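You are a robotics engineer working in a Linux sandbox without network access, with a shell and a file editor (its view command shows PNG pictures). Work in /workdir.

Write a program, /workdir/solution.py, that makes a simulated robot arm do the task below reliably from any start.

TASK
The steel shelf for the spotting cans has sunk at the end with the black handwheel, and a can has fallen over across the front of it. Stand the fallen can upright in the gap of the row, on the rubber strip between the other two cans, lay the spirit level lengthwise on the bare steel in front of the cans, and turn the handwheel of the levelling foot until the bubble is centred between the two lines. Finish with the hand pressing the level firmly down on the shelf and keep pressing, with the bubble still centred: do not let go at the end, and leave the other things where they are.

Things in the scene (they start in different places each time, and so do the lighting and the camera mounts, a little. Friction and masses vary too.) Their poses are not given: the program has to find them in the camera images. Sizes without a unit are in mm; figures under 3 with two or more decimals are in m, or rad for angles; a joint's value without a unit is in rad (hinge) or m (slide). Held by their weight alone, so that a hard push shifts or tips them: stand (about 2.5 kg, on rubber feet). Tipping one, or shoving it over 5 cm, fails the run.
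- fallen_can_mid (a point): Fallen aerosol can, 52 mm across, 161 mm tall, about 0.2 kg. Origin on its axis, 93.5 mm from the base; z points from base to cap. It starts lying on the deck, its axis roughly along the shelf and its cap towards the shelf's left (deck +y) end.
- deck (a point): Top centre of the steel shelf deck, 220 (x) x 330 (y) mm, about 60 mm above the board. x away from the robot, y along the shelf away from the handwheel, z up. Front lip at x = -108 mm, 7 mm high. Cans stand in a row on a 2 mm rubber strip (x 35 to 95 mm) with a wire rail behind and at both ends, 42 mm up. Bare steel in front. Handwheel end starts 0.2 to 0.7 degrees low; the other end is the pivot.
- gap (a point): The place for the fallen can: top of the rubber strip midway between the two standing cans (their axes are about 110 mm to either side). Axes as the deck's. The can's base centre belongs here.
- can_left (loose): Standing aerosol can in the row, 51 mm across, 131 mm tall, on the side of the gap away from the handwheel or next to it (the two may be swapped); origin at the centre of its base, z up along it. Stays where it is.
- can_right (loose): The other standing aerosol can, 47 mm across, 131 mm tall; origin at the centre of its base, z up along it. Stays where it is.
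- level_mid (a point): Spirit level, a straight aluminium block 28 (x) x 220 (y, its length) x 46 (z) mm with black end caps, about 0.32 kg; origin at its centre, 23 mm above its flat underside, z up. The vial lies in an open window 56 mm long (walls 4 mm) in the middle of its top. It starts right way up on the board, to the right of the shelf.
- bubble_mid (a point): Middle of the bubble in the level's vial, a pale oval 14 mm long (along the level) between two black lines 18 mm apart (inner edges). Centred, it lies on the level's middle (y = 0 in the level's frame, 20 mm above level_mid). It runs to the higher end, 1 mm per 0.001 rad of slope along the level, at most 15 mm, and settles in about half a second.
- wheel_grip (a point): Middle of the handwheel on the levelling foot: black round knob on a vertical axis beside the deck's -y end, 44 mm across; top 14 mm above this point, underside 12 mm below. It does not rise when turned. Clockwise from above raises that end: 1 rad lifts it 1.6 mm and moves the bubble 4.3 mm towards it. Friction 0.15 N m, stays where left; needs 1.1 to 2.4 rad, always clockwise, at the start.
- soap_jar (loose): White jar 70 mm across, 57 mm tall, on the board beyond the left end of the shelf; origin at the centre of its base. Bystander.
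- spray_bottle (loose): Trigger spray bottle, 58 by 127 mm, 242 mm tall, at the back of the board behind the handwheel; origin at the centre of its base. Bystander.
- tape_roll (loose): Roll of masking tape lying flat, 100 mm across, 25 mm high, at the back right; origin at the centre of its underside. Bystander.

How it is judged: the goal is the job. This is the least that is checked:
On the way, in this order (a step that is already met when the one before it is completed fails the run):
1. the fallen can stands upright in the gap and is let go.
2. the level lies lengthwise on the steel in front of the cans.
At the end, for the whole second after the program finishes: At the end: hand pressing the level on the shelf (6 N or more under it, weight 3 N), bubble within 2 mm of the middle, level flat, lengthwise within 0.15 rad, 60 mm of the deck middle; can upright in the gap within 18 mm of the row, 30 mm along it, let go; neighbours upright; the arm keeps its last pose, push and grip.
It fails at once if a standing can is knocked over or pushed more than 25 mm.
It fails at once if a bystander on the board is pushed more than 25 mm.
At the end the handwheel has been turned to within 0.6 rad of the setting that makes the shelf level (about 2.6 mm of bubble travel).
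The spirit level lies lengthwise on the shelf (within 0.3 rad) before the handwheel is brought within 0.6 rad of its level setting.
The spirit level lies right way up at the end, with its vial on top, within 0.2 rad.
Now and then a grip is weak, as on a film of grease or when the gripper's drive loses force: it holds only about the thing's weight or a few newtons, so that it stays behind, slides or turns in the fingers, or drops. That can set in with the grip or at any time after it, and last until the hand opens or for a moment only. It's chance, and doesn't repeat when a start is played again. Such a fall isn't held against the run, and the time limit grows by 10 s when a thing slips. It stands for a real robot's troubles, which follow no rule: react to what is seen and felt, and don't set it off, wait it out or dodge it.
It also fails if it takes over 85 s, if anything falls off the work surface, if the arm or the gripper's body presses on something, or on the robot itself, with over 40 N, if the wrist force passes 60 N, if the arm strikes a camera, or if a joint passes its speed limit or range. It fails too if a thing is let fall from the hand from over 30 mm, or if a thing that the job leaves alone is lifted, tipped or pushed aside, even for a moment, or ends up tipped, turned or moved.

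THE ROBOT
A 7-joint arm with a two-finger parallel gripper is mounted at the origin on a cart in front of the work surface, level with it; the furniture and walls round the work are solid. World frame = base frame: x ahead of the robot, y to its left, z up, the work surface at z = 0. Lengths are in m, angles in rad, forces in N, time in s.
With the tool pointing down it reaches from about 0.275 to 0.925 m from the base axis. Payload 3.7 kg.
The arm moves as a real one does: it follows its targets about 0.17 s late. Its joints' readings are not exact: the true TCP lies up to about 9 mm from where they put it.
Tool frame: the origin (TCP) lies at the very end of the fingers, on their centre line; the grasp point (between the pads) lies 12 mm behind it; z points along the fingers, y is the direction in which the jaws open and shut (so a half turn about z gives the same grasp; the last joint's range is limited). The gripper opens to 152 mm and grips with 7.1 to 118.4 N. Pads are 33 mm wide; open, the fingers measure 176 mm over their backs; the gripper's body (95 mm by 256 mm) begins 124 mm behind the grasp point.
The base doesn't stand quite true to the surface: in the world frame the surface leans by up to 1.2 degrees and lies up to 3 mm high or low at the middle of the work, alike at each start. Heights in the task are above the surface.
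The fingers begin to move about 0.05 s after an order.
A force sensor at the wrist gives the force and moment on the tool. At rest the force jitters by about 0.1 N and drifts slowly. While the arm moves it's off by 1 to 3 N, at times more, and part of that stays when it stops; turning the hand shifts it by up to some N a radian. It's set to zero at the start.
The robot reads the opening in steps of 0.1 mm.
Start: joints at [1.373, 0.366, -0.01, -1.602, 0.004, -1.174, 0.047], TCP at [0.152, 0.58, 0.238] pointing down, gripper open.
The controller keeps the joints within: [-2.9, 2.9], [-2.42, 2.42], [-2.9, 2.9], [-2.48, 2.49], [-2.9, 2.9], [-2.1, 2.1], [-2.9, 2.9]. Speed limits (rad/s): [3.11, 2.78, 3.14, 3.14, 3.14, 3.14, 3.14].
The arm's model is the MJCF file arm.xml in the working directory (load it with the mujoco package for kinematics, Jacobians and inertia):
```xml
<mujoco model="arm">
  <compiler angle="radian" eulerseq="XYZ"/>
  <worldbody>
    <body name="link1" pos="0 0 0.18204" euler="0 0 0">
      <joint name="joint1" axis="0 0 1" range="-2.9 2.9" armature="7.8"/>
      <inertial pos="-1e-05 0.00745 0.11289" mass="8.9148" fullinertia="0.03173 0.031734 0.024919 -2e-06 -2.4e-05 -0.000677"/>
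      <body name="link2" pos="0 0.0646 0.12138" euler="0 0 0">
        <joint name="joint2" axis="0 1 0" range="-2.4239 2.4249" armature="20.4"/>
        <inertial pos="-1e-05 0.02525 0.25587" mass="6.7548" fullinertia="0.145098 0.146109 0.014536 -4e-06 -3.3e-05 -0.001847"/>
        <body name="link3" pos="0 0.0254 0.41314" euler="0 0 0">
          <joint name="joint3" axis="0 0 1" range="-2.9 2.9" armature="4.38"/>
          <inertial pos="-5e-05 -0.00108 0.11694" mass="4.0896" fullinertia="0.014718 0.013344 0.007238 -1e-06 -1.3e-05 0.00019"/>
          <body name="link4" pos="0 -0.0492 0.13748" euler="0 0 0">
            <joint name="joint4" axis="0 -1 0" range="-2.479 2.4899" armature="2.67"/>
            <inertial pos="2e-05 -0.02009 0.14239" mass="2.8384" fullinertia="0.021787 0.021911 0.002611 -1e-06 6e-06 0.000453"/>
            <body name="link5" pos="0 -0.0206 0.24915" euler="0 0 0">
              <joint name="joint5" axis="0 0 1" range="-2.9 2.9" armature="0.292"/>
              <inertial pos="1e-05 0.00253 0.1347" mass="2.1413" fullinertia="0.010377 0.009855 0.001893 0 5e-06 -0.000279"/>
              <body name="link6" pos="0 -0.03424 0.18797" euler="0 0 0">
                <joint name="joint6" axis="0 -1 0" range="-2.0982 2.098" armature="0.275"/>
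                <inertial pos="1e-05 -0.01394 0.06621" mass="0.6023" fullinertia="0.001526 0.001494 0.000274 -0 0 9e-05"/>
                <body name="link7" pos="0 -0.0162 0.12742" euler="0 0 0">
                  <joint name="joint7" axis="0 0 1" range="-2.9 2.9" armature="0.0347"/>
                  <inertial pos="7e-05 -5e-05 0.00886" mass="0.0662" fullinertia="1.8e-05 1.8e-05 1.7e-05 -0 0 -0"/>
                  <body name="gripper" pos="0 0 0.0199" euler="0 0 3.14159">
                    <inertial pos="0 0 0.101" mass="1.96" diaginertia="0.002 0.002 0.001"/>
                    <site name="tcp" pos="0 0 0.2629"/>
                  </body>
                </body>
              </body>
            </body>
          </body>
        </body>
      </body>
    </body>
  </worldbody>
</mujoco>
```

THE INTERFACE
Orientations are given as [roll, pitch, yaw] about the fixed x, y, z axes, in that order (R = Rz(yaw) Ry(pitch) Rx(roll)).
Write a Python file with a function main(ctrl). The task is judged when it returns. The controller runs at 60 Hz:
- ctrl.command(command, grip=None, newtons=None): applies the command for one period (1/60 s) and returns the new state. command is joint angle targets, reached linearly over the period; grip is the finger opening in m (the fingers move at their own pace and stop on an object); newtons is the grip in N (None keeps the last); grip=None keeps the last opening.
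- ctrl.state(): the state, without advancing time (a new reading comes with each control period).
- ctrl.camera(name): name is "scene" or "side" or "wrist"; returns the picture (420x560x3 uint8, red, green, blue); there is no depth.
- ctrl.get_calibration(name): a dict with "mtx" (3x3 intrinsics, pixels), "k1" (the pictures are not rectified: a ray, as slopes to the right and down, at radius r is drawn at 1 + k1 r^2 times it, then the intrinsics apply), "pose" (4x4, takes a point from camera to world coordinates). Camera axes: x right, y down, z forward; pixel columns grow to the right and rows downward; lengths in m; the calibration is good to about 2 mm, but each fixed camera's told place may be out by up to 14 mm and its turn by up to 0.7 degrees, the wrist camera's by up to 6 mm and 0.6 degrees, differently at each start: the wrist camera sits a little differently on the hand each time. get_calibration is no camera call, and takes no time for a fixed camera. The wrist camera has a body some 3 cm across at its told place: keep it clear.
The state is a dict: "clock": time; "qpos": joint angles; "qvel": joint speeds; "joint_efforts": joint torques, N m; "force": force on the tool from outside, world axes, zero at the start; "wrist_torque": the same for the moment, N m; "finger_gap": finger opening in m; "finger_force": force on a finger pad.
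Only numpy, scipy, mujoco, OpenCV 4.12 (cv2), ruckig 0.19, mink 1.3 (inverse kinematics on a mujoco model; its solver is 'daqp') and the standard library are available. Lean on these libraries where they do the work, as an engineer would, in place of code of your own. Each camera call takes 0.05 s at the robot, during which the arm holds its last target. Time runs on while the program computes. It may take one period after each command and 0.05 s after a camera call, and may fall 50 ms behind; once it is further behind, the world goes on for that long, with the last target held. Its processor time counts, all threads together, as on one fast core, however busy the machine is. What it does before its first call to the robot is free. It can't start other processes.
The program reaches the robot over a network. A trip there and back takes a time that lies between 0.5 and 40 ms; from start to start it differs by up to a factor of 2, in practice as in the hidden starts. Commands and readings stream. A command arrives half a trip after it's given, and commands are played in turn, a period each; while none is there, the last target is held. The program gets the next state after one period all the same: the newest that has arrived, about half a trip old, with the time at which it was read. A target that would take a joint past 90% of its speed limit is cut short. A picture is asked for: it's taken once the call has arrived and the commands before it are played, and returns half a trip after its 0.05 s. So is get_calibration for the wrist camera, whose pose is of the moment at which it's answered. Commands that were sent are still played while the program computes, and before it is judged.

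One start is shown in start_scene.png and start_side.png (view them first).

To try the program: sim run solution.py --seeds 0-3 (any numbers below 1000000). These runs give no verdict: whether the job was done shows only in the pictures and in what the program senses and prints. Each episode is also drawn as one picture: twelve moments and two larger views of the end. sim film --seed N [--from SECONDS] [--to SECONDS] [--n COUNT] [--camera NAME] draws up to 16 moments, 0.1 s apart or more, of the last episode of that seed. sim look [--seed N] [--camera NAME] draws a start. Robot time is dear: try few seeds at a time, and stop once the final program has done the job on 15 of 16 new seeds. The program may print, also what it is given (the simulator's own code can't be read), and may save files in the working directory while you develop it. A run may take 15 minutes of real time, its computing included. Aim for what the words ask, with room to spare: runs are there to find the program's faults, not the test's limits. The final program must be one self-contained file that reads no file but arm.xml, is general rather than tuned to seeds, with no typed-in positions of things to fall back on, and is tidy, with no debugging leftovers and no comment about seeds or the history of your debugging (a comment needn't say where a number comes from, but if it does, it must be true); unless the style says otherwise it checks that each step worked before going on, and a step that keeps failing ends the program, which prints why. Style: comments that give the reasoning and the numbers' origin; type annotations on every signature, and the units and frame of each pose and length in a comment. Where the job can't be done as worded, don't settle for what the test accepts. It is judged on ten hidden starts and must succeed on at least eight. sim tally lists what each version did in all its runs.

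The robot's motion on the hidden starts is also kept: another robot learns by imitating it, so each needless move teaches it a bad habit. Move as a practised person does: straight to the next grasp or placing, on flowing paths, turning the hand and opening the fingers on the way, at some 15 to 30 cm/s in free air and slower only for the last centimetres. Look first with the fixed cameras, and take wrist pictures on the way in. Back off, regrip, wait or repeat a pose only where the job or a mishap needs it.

```bash
cd /workdir; ls -la; sim --help; nproc; python -V
```

View /workdir/start_scene.png

View /workdir/start_side.png

```text
total 672
drwxr-xr-x  3 agent agent   4096 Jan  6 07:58 .
drwxr-xr-x 23 root  root    4096 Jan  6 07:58 ..
-rw-r--r--  1 agent agent   2421 Jan  1  1970 arm.xml
drwxr-xr-x  2 agent agent   4096 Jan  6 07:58 pics
-rw-r--r--  1 agent agent 332941 Jan  1  1970 start_scene.png
-rw-r--r--  1 agent agent 335523 Jan  1  1970 start_side.png
usage: sim [-h] {run,look,film,tally} ...

positional arguments:
  {run,look,film,tally}

options:
  -h, --help            show this help message and exit
4
Python 3.13.15
```

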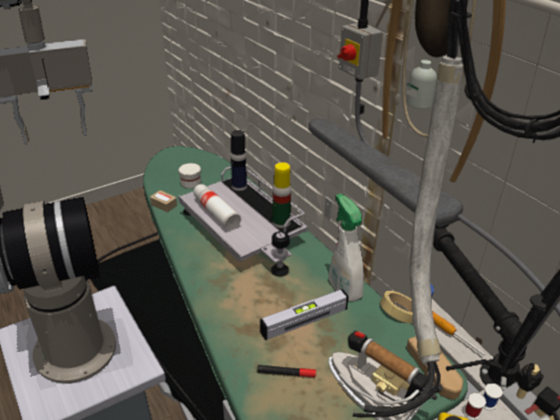

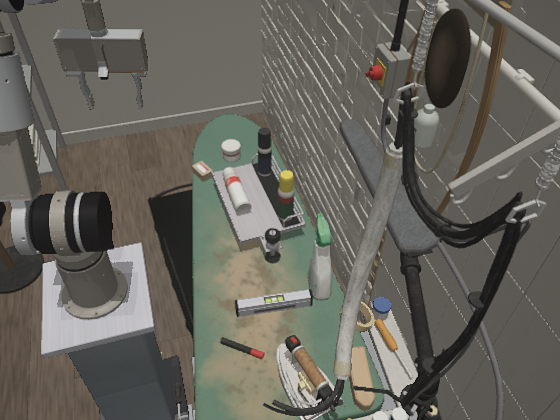

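```bash
cd /workdir; for c in run look film tally; do sim $c --help; done; ls pics; for s in 0 1 2 3; do sim look --seed $s; done; sim look --seed 0 --camera wrist; ls pics
```

```text
usage: sim run [-h] [--seeds SEEDS] [--film] program

positional arguments:
  program

options:
  -h, --help     show this help message and exit
  --seeds SEEDS
  --film
usage: sim look [-h] [--seed SEED] [--camera CAMERA]

options:
  -h, --help       show this help message and exit
  --seed SEED
  --camera CAMERA
usage: sim film [-h] [--seed SEED] [--from START] [--to STOP] [--n N]
                [--camera CAMERA]

options:
  -h, --help       show this help message and exit
  --seed SEED
  --from START
  --to STOP
  --n N
  --camera CAMERA
usage: sim tally [-h] [program]

positional arguments:
  program

options:
  -h, --help  show this help message and exit
picture: /workdir/pics/look_1.png
picture: /workdir/pics/look_2.png
picture: /workdir/pics/look_3.png
picture: /workdir/pics/look_4.png
picture: /workdir/pics/look_5.png
look_1.png
look_2.png
look_3.png
look_4.png
look_5.png
```

```bash
cd /workdir; cat > cap.py <<'E'
import numpy as np, cv2, pickle, os, time
def main(ctrl):
    d={}
    for n in ("scene","side","wrist"):
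        d[n]=(ctrl.camera(n),ctrl.get_calibration(n))
    d['state']=ctrl.state()
    os.makedirs('cap',exist_ok=True)
    k=len(os.listdir('cap'))
    pickle.dump(d,open(f'cap/{time.time():.3f}.pkl','wb'))
    np.set_printoptions(precision=4,suppress=True)
    for n in ("scene","side","wrist"): print(n,d[n][1])
    print(d['state'])
E
sim run cap.py --seeds 0-1; python -c "
import cv2
for i in range(1,6): print(cv2.imread(f'pics/look_{i}.png').shape)"
```

View /workdir/pics/look_1.png

View /workdir/pics/look_5.png

```text
seed 0: ran (1.47 s)
  peaks (forces smoothed over 0.04 s; joint_speed as a share of its limit): {'wrist_N': 0.03, 'joint_speed': 0.0}
  printed:
    scene {'mtx': array([[537.8583,   0.    , 269.8471],
           [  0.    , 537.8583, 208.2211],
           [  0.    ,   0.    ,   1.    ]]), 'k1': -0.12199781796940726, 'pose': array([[ 0.834 , -0.3352,  0.4383, -0.0753],
           [-0.5514, -0.4764,  0.6849, -0.8967],
           [-0.0208, -0.8129, -0.5821,  0.932 ],
           [ 0.    ,  0.    ,  0.    ,  1.    ]])}
    side {'mtx': array([[521.0177,   0.    , 275.2021],
           [  0.    , 521.0177, 208.1727],
           [  0.    ,   0.    ,   1.    ]]), 'k1': 0.03905921748234942, 'pose': array([[ 0.9511, -0.2281,  0.2082,  0.2156],
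           [-0.3086, -0.6817,  0.6633, -0.9825],
           [-0.0094, -0.6952, -0.7188,  1.2533],
           [ 0.    ,  0.    ,  0.    ,  1.    ]])}
    wrist {'mtx': array([[353.8215,   0.    , 279.6477],
           [  0.    , 353.8215, 208.9934],
           [  0.    ,   0.    ,   1.    ]]), 'k1': -0.058652851291950435, 'pose': array([[ 0.9678, -0.246 , -0.0532,  0.1696],
           [-0.2517, -0.9458, -0.205 ,  0.6538],
           [ 0.0001,  0.2118, -0.9773,  0.4798],
           [ 0.    ,  0.    ,  0.    ,  1.    ]])}
    {'clock': 0.1667, 'qpos': array([ 1.3728,  0.3669, -0.01  , -1.6026,  0.004 , -1.1737,  0.0468]), 'qvel': array([ 0.0006, -0.0008,  0.0005, -0.    ,  0.0004, -0.0003,  0.0009]), 'joint_efforts': array([  0.8129, -50.2851,  -2.0848,  21.0131,  -1.1018,  -0.1565,
             0.0009]), 'force': array([0.0639, 0.0197, 0.0444]), 'wrist_torque': array([-0.0084,  0.0082, -0.0164]), 'finger_force': 0.0, 'finger_gap': 0.152439}
seed 1: ran (1.47 s)
  peaks (forces smoothed over 0.04 s; joint_speed as a share of its limit): {'wrist_N': 0.03, 'joint_speed': 0.0}
  printed:
    scene {'mtx': array([[537.8583,   0.    , 269.8471],
           [  0.    , 537.8583, 208.2211],
           [  0.    ,   0.    ,   1.    ]]), 'k1': -0.12199781796940726, 'pose': array([[ 0.8396, -0.3086,  0.4471, -0.0556],
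           [-0.5432, -0.4897,  0.682 , -0.876 ],
           [ 0.0085, -0.8154, -0.5788,  0.9274],
           [ 0.    ,  0.    ,  0.    ,  1.    ]])}
    side {'mtx': array([[521.0177,   0.    , 275.2021],
           [  0.    , 521.0177, 208.1727],
           [  0.    ,   0.    ,   1.    ]]), 'k1': 0.03905921748234942, 'pose': array([[ 0.9557, -0.2145,  0.2014,  0.233 ],
           [-0.2942, -0.7067,  0.6435, -0.9784],
           [ 0.0043, -0.6743, -0.7385,  1.2777],
           [ 0.    ,  0.    ,  0.    ,  1.    ]])}
    wrist {'mtx': array([[353.8215,   0.    , 279.6477],
           [  0.    , 353.8215, 208.9934],
           [  0.    ,   0.    ,   1.    ]]), 'k1': -0.058652851291950435, 'pose': array([[ 0.9678, -0.246 , -0.0532,  0.1696],
           [-0.2517, -0.9458, -0.205 ,  0.6538],
           [ 0.0001,  0.2118, -0.9773,  0.4798],
           [ 0.    ,  0.    ,  0.    ,  1.    ]])}
    {'clock': 0.175, 'qpos': array([ 1.3728,  0.3669, -0.01  , -1.6026,  0.004 , -1.1737,  0.0468]), 'qvel': array([ 0.0004, -0.    ,  0.    , -0.0013, -0.0017,  0.0024,  0.0007]), 'joint_efforts': array([  0.7929, -50.2472,  -2.1192,  21.0283,  -1.0716,  -0.1289,
             0.0598]), 'force': array([ 0.0044, -0.0425, -0.0764]), 'wrist_torque': array([ 0.0037, -0.0003,  0.0028]), 'finger_force': 0.0, 'finger_gap': 0.152439}
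2 run
(420, 560, 3)
(420, 560, 3)
(420, 560, 3)
(420, 560, 3)
(420, 560, 3)
```

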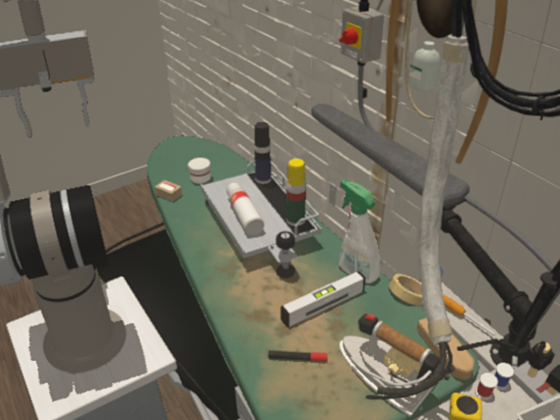

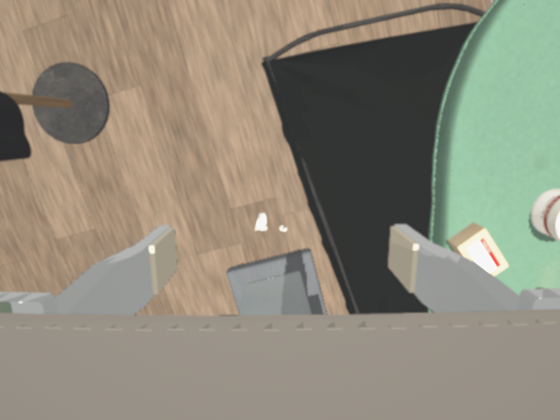

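```bash
cd /workdir; sim run cap.py --seeds 2-11 | grep seed; cat > mont.py <<'E'
import pickle,glob,cv2,numpy as np
fs=sorted(glob.glob('cap/*.pkl'))
for cam,(x0,y0) in (('scene',(140,110)),('side',(150,110))):
    ims=[cv2.resize(pickle.load(open(f,'rb'))[cam][0][y0:y0+250,x0:x0+250,::-1],None,fx=2,fy=2,interpolation=cv2.INTER_CUBIC) for f in fs[:12]]
    cv2.imwrite(f'm_{cam}.png',np.vstack([np.hstack(ims[i:i+4]) for i in (0,4,8)]))
E
python mont.py
```

View /workdir/m_scene.png

View /workdir/m_side.png

```text
seed 2: ran (1.47 s)
seed 3: ran (1.47 s)
seed 4: ran (1.47 s)
seed 5: ran (1.47 s)
seed 6: ran (1.47 s)
seed 7: ran (1.47 s)
seed 8: ran (1.47 s)
seed 9: ran (1.47 s)
seed 10: ran (1.47 s)
seed 11: ran (1.47 s)
```

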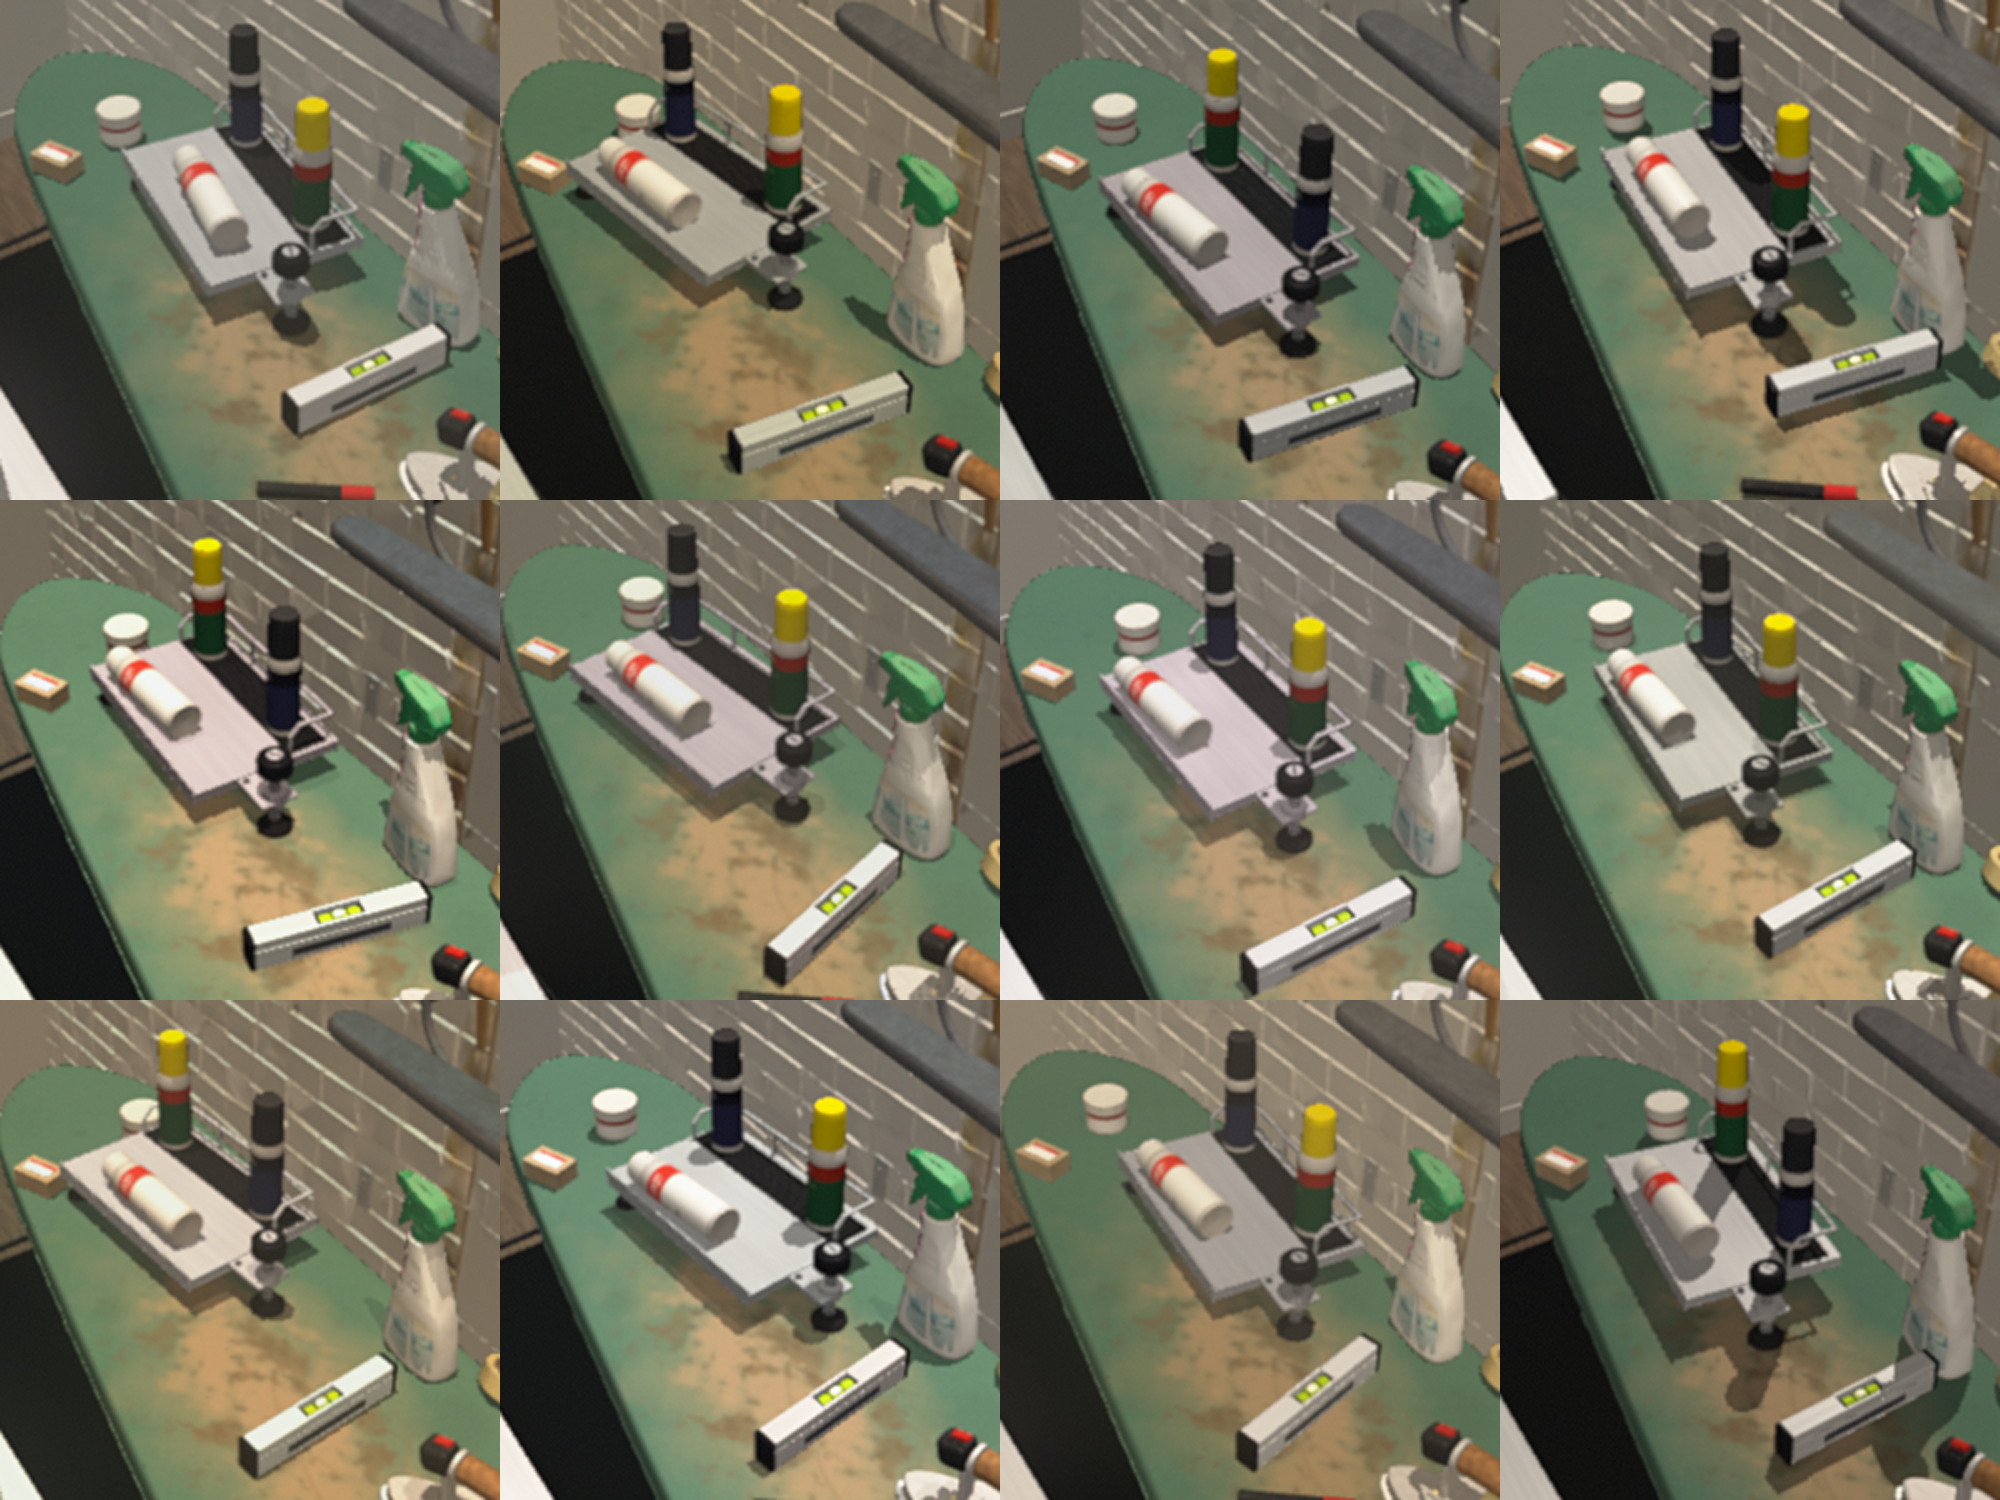

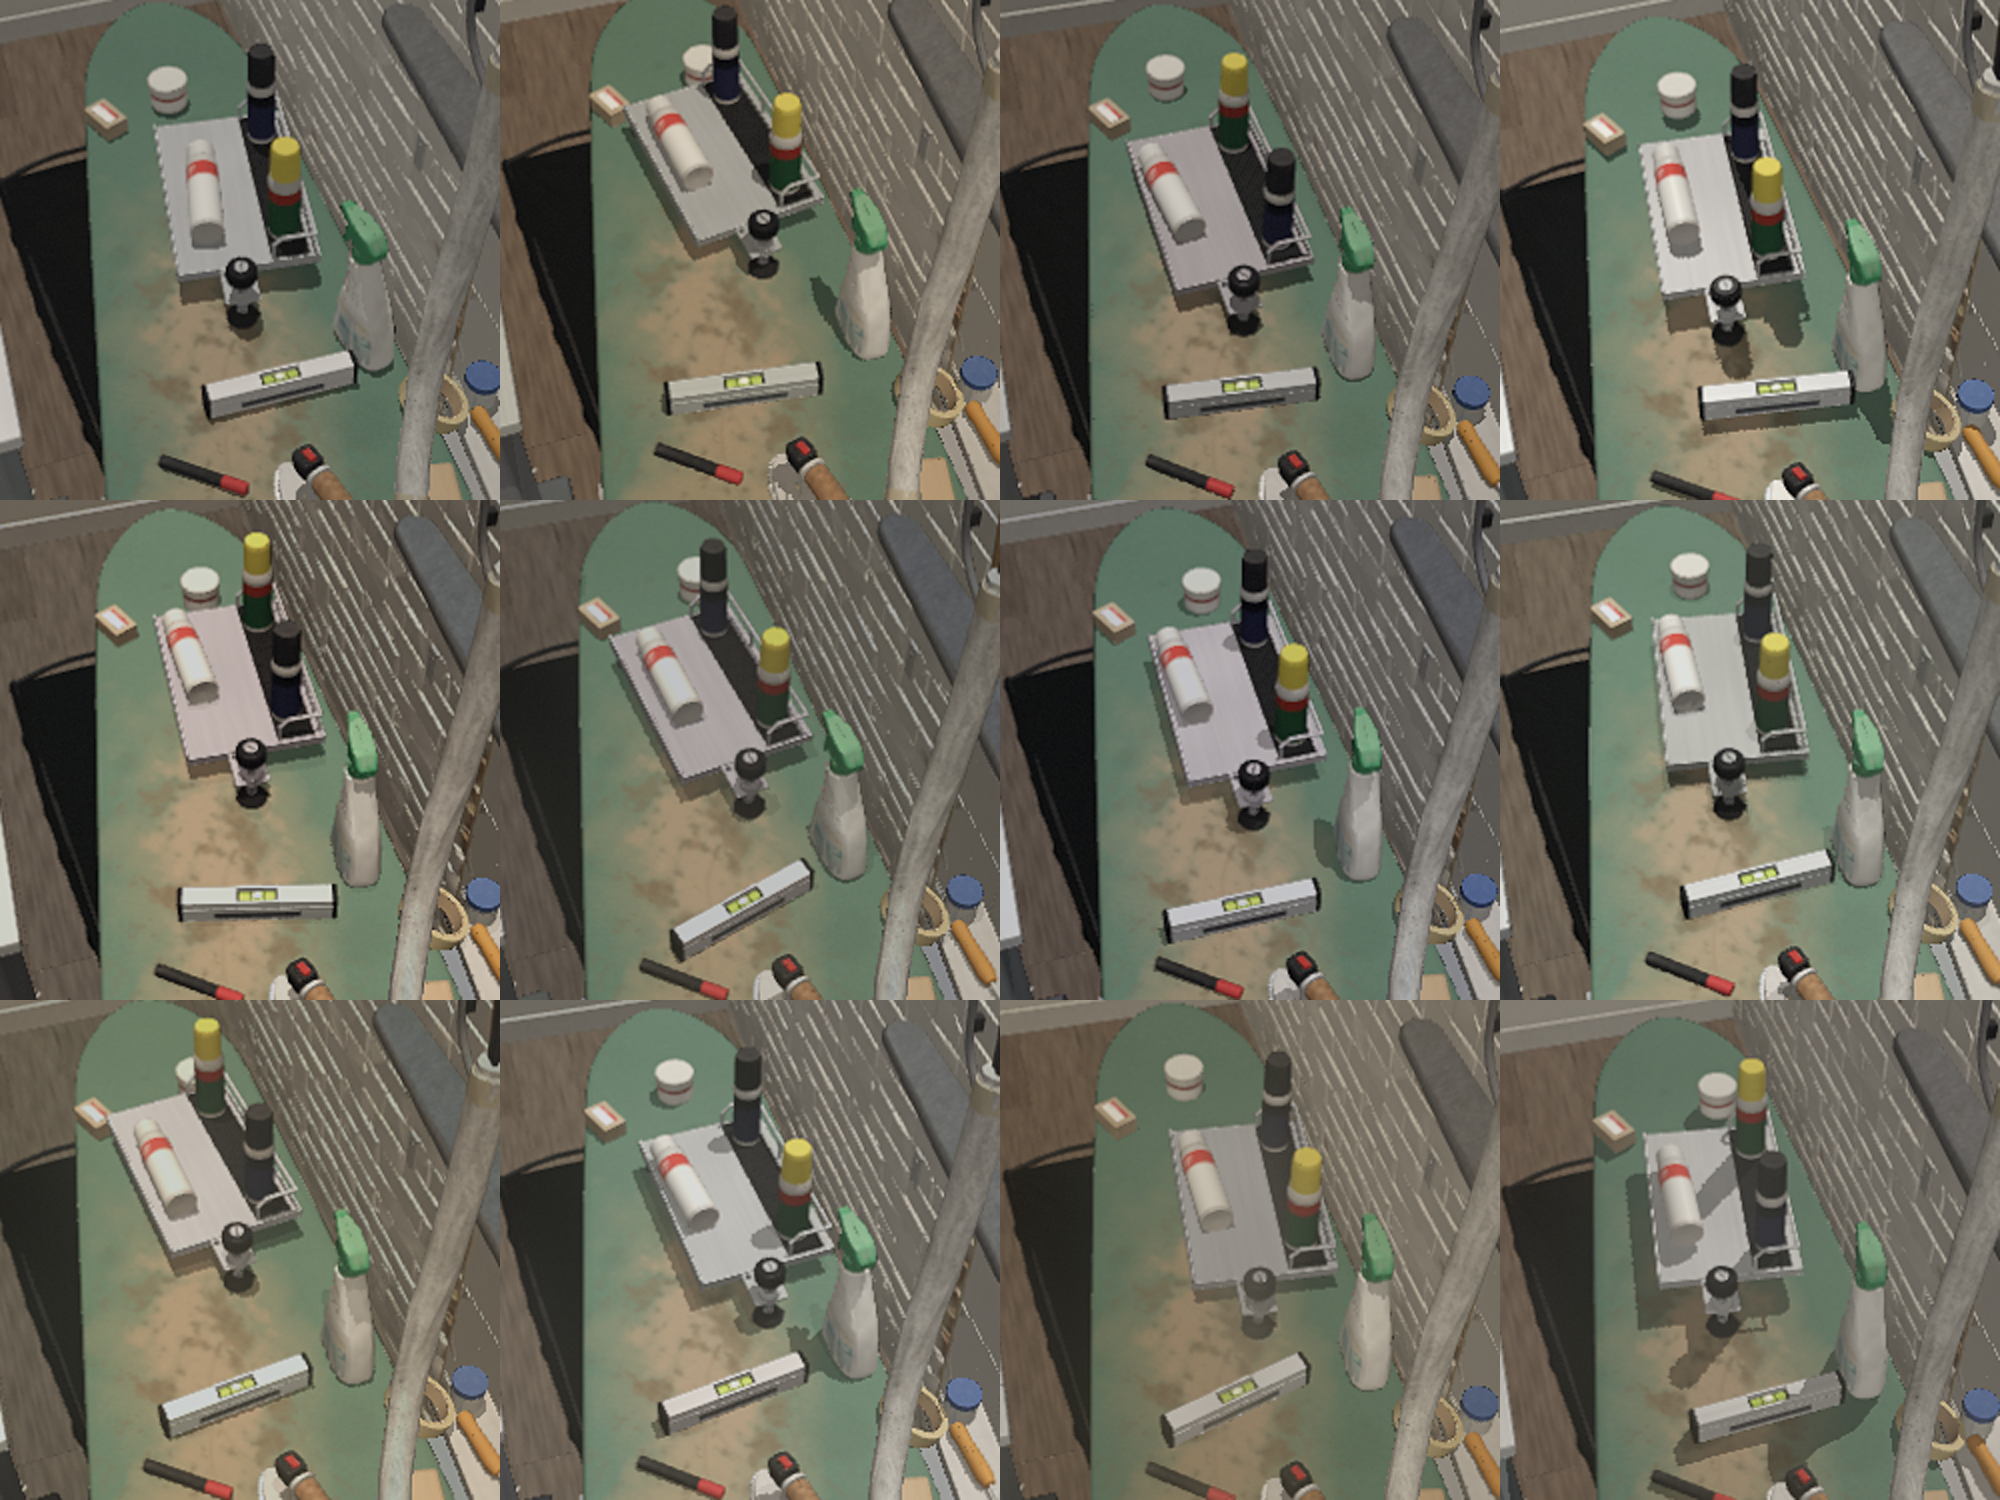

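```bash
cd /workdir; cat > u.py <<'E'
import pickle,glob,cv2,numpy as np
np.set_printoptions(precision=4,suppress=True,linewidth=160)
fs=sorted(glob.glob('cap/*.pkl'))
def load(i): return pickle.load(open(fs[i],'rb'))
def proj(c,P):
    T=c['pose'];p=(np.asarray(P)-T[:3,3])@T[:3,:3];x=p[...,:2]/p[...,2:];x=x*(1+c['k1']*(x**2).sum(-1,keepdims=True))
    return x*c['mtx'][0,0]+c['mtx'][:2,2]
def ray(c,uv):
    d=(np.asarray(uv,float)-c['mtx'][:2,2])/c['mtx'][0,0];x=d.copy()
    for _ in range(10): x=d/(1+c['k1']*(x**2).sum())
    r=c['pose'][:3,:3]@np.r_[x,1];return c['pose'][:3,3],r/np.linalg.norm(r)
def tri(*cu):
    A=np.zeros((3,3));b=np.zeros(3)
    for c,uv in cu:
        o,r=ray(c,uv);M=np.eye(3)-np.outer(r,r);A+=M;b+=M@o
    return np.linalg.solve(A,b)
def ortho(im,c,z,x0=.25,x1=.85,y0=-.5,y1=.6,s=.001):
    X,Y=np.meshgrid(np.arange(x0,x1,s),np.arange(y1,y0,-s));uv=proj(c,np.dstack([X,Y,X*0+z])).astype('f')
    o=cv2.remap(im,uv[...,0],uv[...,1],cv2.INTER_CUBIC)[...,::-1].copy()
    for x in np.arange(np.ceil(x0*10)/10,x1,.1): u=int((x-x0)/s);cv2.line(o,(u,0),(u,9999),(255,255,0),1);cv2.putText(o,f'{x:.1f}',(u,12),0,.5,(0,255,255))
    for y in np.arange(np.ceil(y0*10)/10,y1,.1): u=int((y1-y)/s);cv2.line(o,(0,u),(9999,u),(255,255,0),1);cv2.putText(o,f'{y:.1f}',(0,u),0,.5,(0,255,255))
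    return o
E
python -c "
from u import *
d=load(0)
cv2.imwrite('a.png',np.hstack([ortho(*d['scene'],.06),ortho(*d['side'],.06),ortho(*d['side'],0)]))
cv2.imwrite('b.png',np.hstack([cv2.resize(d[c][0][...,::-1],None,fx=2,fy=2,interpolation=cv2.INTER_CUBIC)[:,200:] for c in ('scene','side')]))
"
```

View /workdir/a.png

View /workdir/b.png

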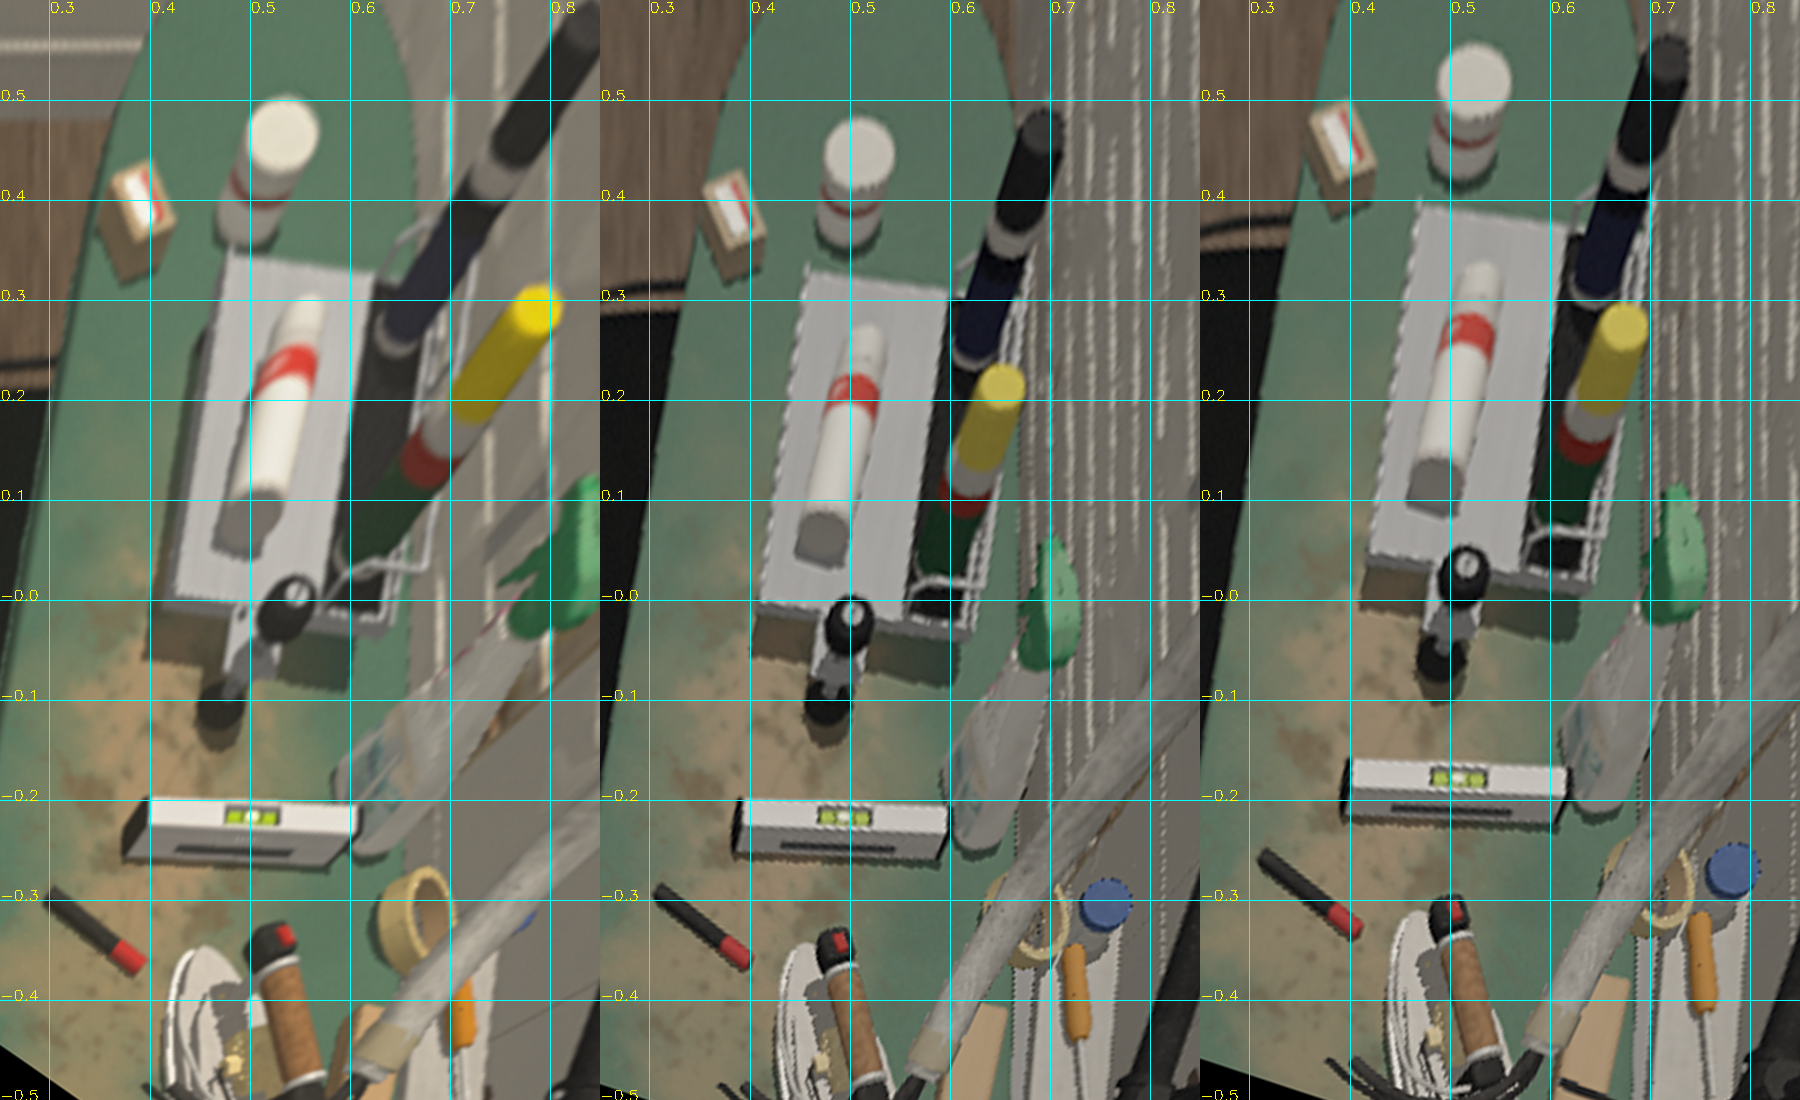

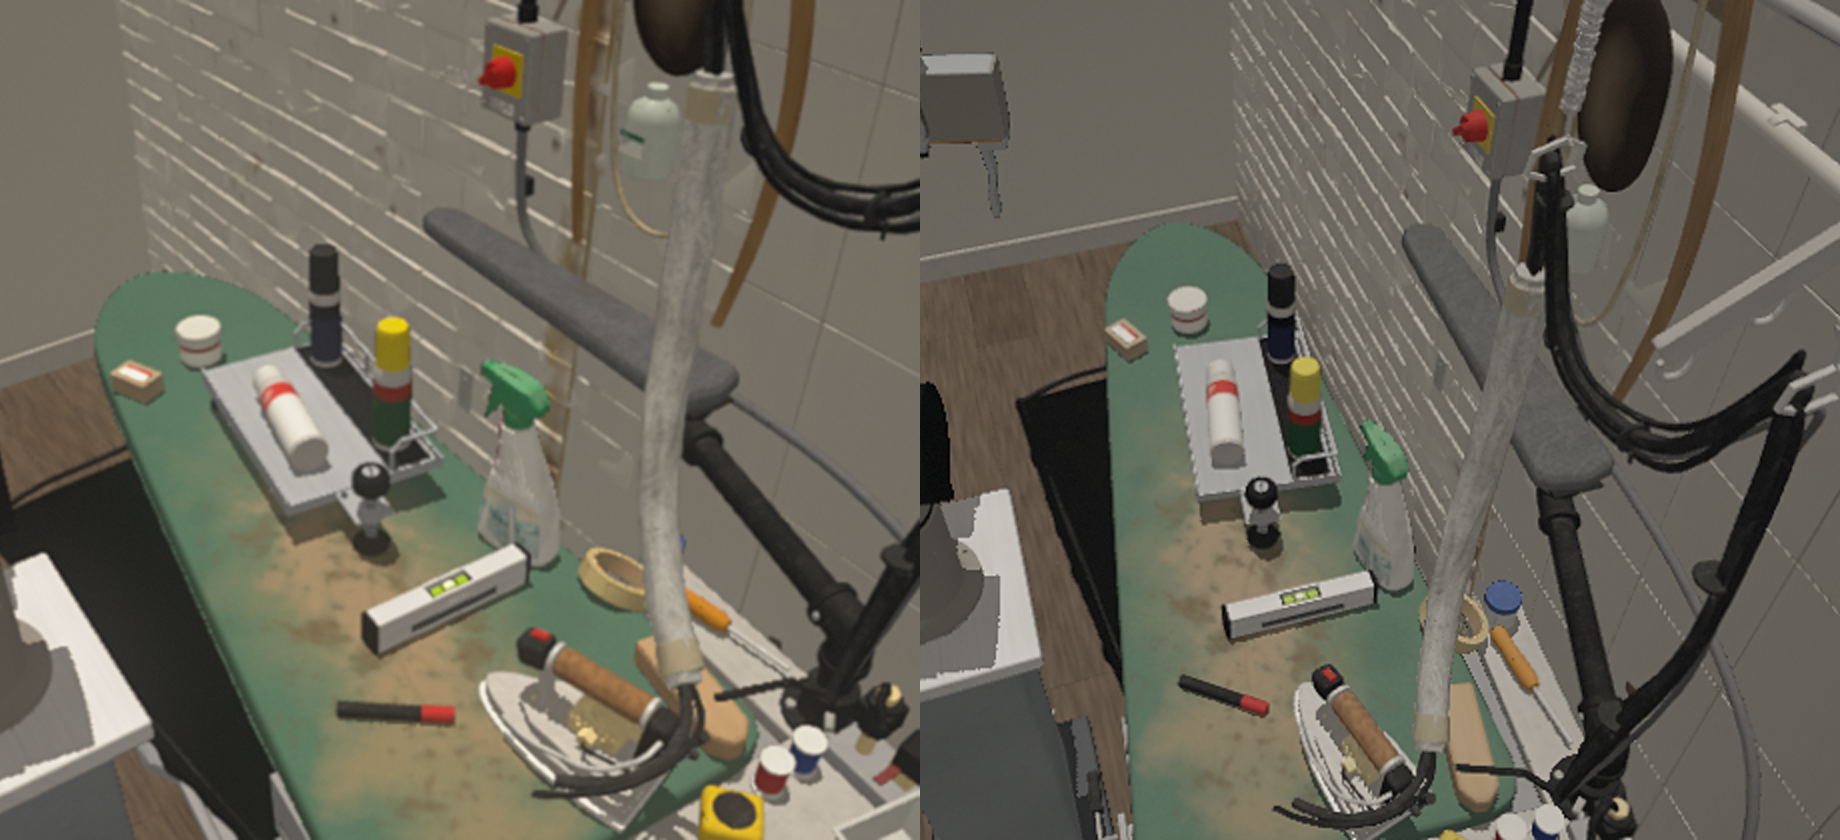

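```bash
cd /workdir; python -c "
from u import *
d=load(0)
def t(n,a,b):
    a=((a[0]+200)/2-.25,a[1]/2-.25);b=((b[0]-920+200)/2-.25,b[1]/2-.25)
    P=tri((d['scene'][1],a),(d['side'][1],b));print(n,P,proj(d['scene'][1],P)-a)
t('sleeve tip',(432,216),(1412,232))
t('sleeve end',(715,390),(1580,475))
t('hose top',(712,80),(1527,275))
t('hose bot',(682,660),(1432,735))
t('iron',(540,635),(1328,675))
t('switch',(490,72),(1465,128))
t('spray',(492,366),(1370,427))
t('wheel',(370,471),(1261,487))
t('yellow',(393,326),(1305,367))
t('black',(323,251),(1280,272))
t('vial',(449,583),(1301,596))
t('deck fl',(207,370),(1177,347))
t('deck fr',(288,508),(1197,496))
t('deck br',(441,460),(1337,478))
t('jar',(199,327),(1187,299))
t('canbase',(309,455),(1227,453))
"
```

```text
sleeve tip [0.8663 0.2984 0.2231] [0.0041 0.0036]
sleeve end [ 0.8707 -0.2528  0.208 ] [-1.2081 -1.1644]
hose top [ 0.6769 -0.321   0.6407] [-1.05   -0.9533]
hose bot [ 0.549  -0.5048  0.1646] [0.0512 0.0542]
iron [ 0.4663 -0.3967  0.1577] [-0.5912 -0.6261]
switch [0.8753 0.1904 0.4739] [0.3762 0.3289]
spray [ 0.616  -0.1357  0.272 ] [-0.1567 -0.144 ]
wheel [ 0.4795 -0.0913  0.1539] [0.0734 0.0674]
yellow [ 0.5721 -0.0059  0.2762] [-0.1187 -0.1053]
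black [0.602  0.1935 0.2843] [-0.0128 -0.0109]
vial [ 0.4909 -0.2296  0.0784] [-0.009 -0.009]
deck fl [0.4492 0.2656 0.1156] [-0.0841 -0.0696]
deck fr [ 0.4015 -0.0297  0.093 ] [-0.1257 -0.1142]
deck br [ 0.6021 -0.069   0.1019] [-0.2302 -0.2169]
jar [0.4965 0.3825 0.1123] [-0.0655 -0.0534]
canbase [0.4602 0.0139 0.1196] [-0.0104 -0.0093]
```

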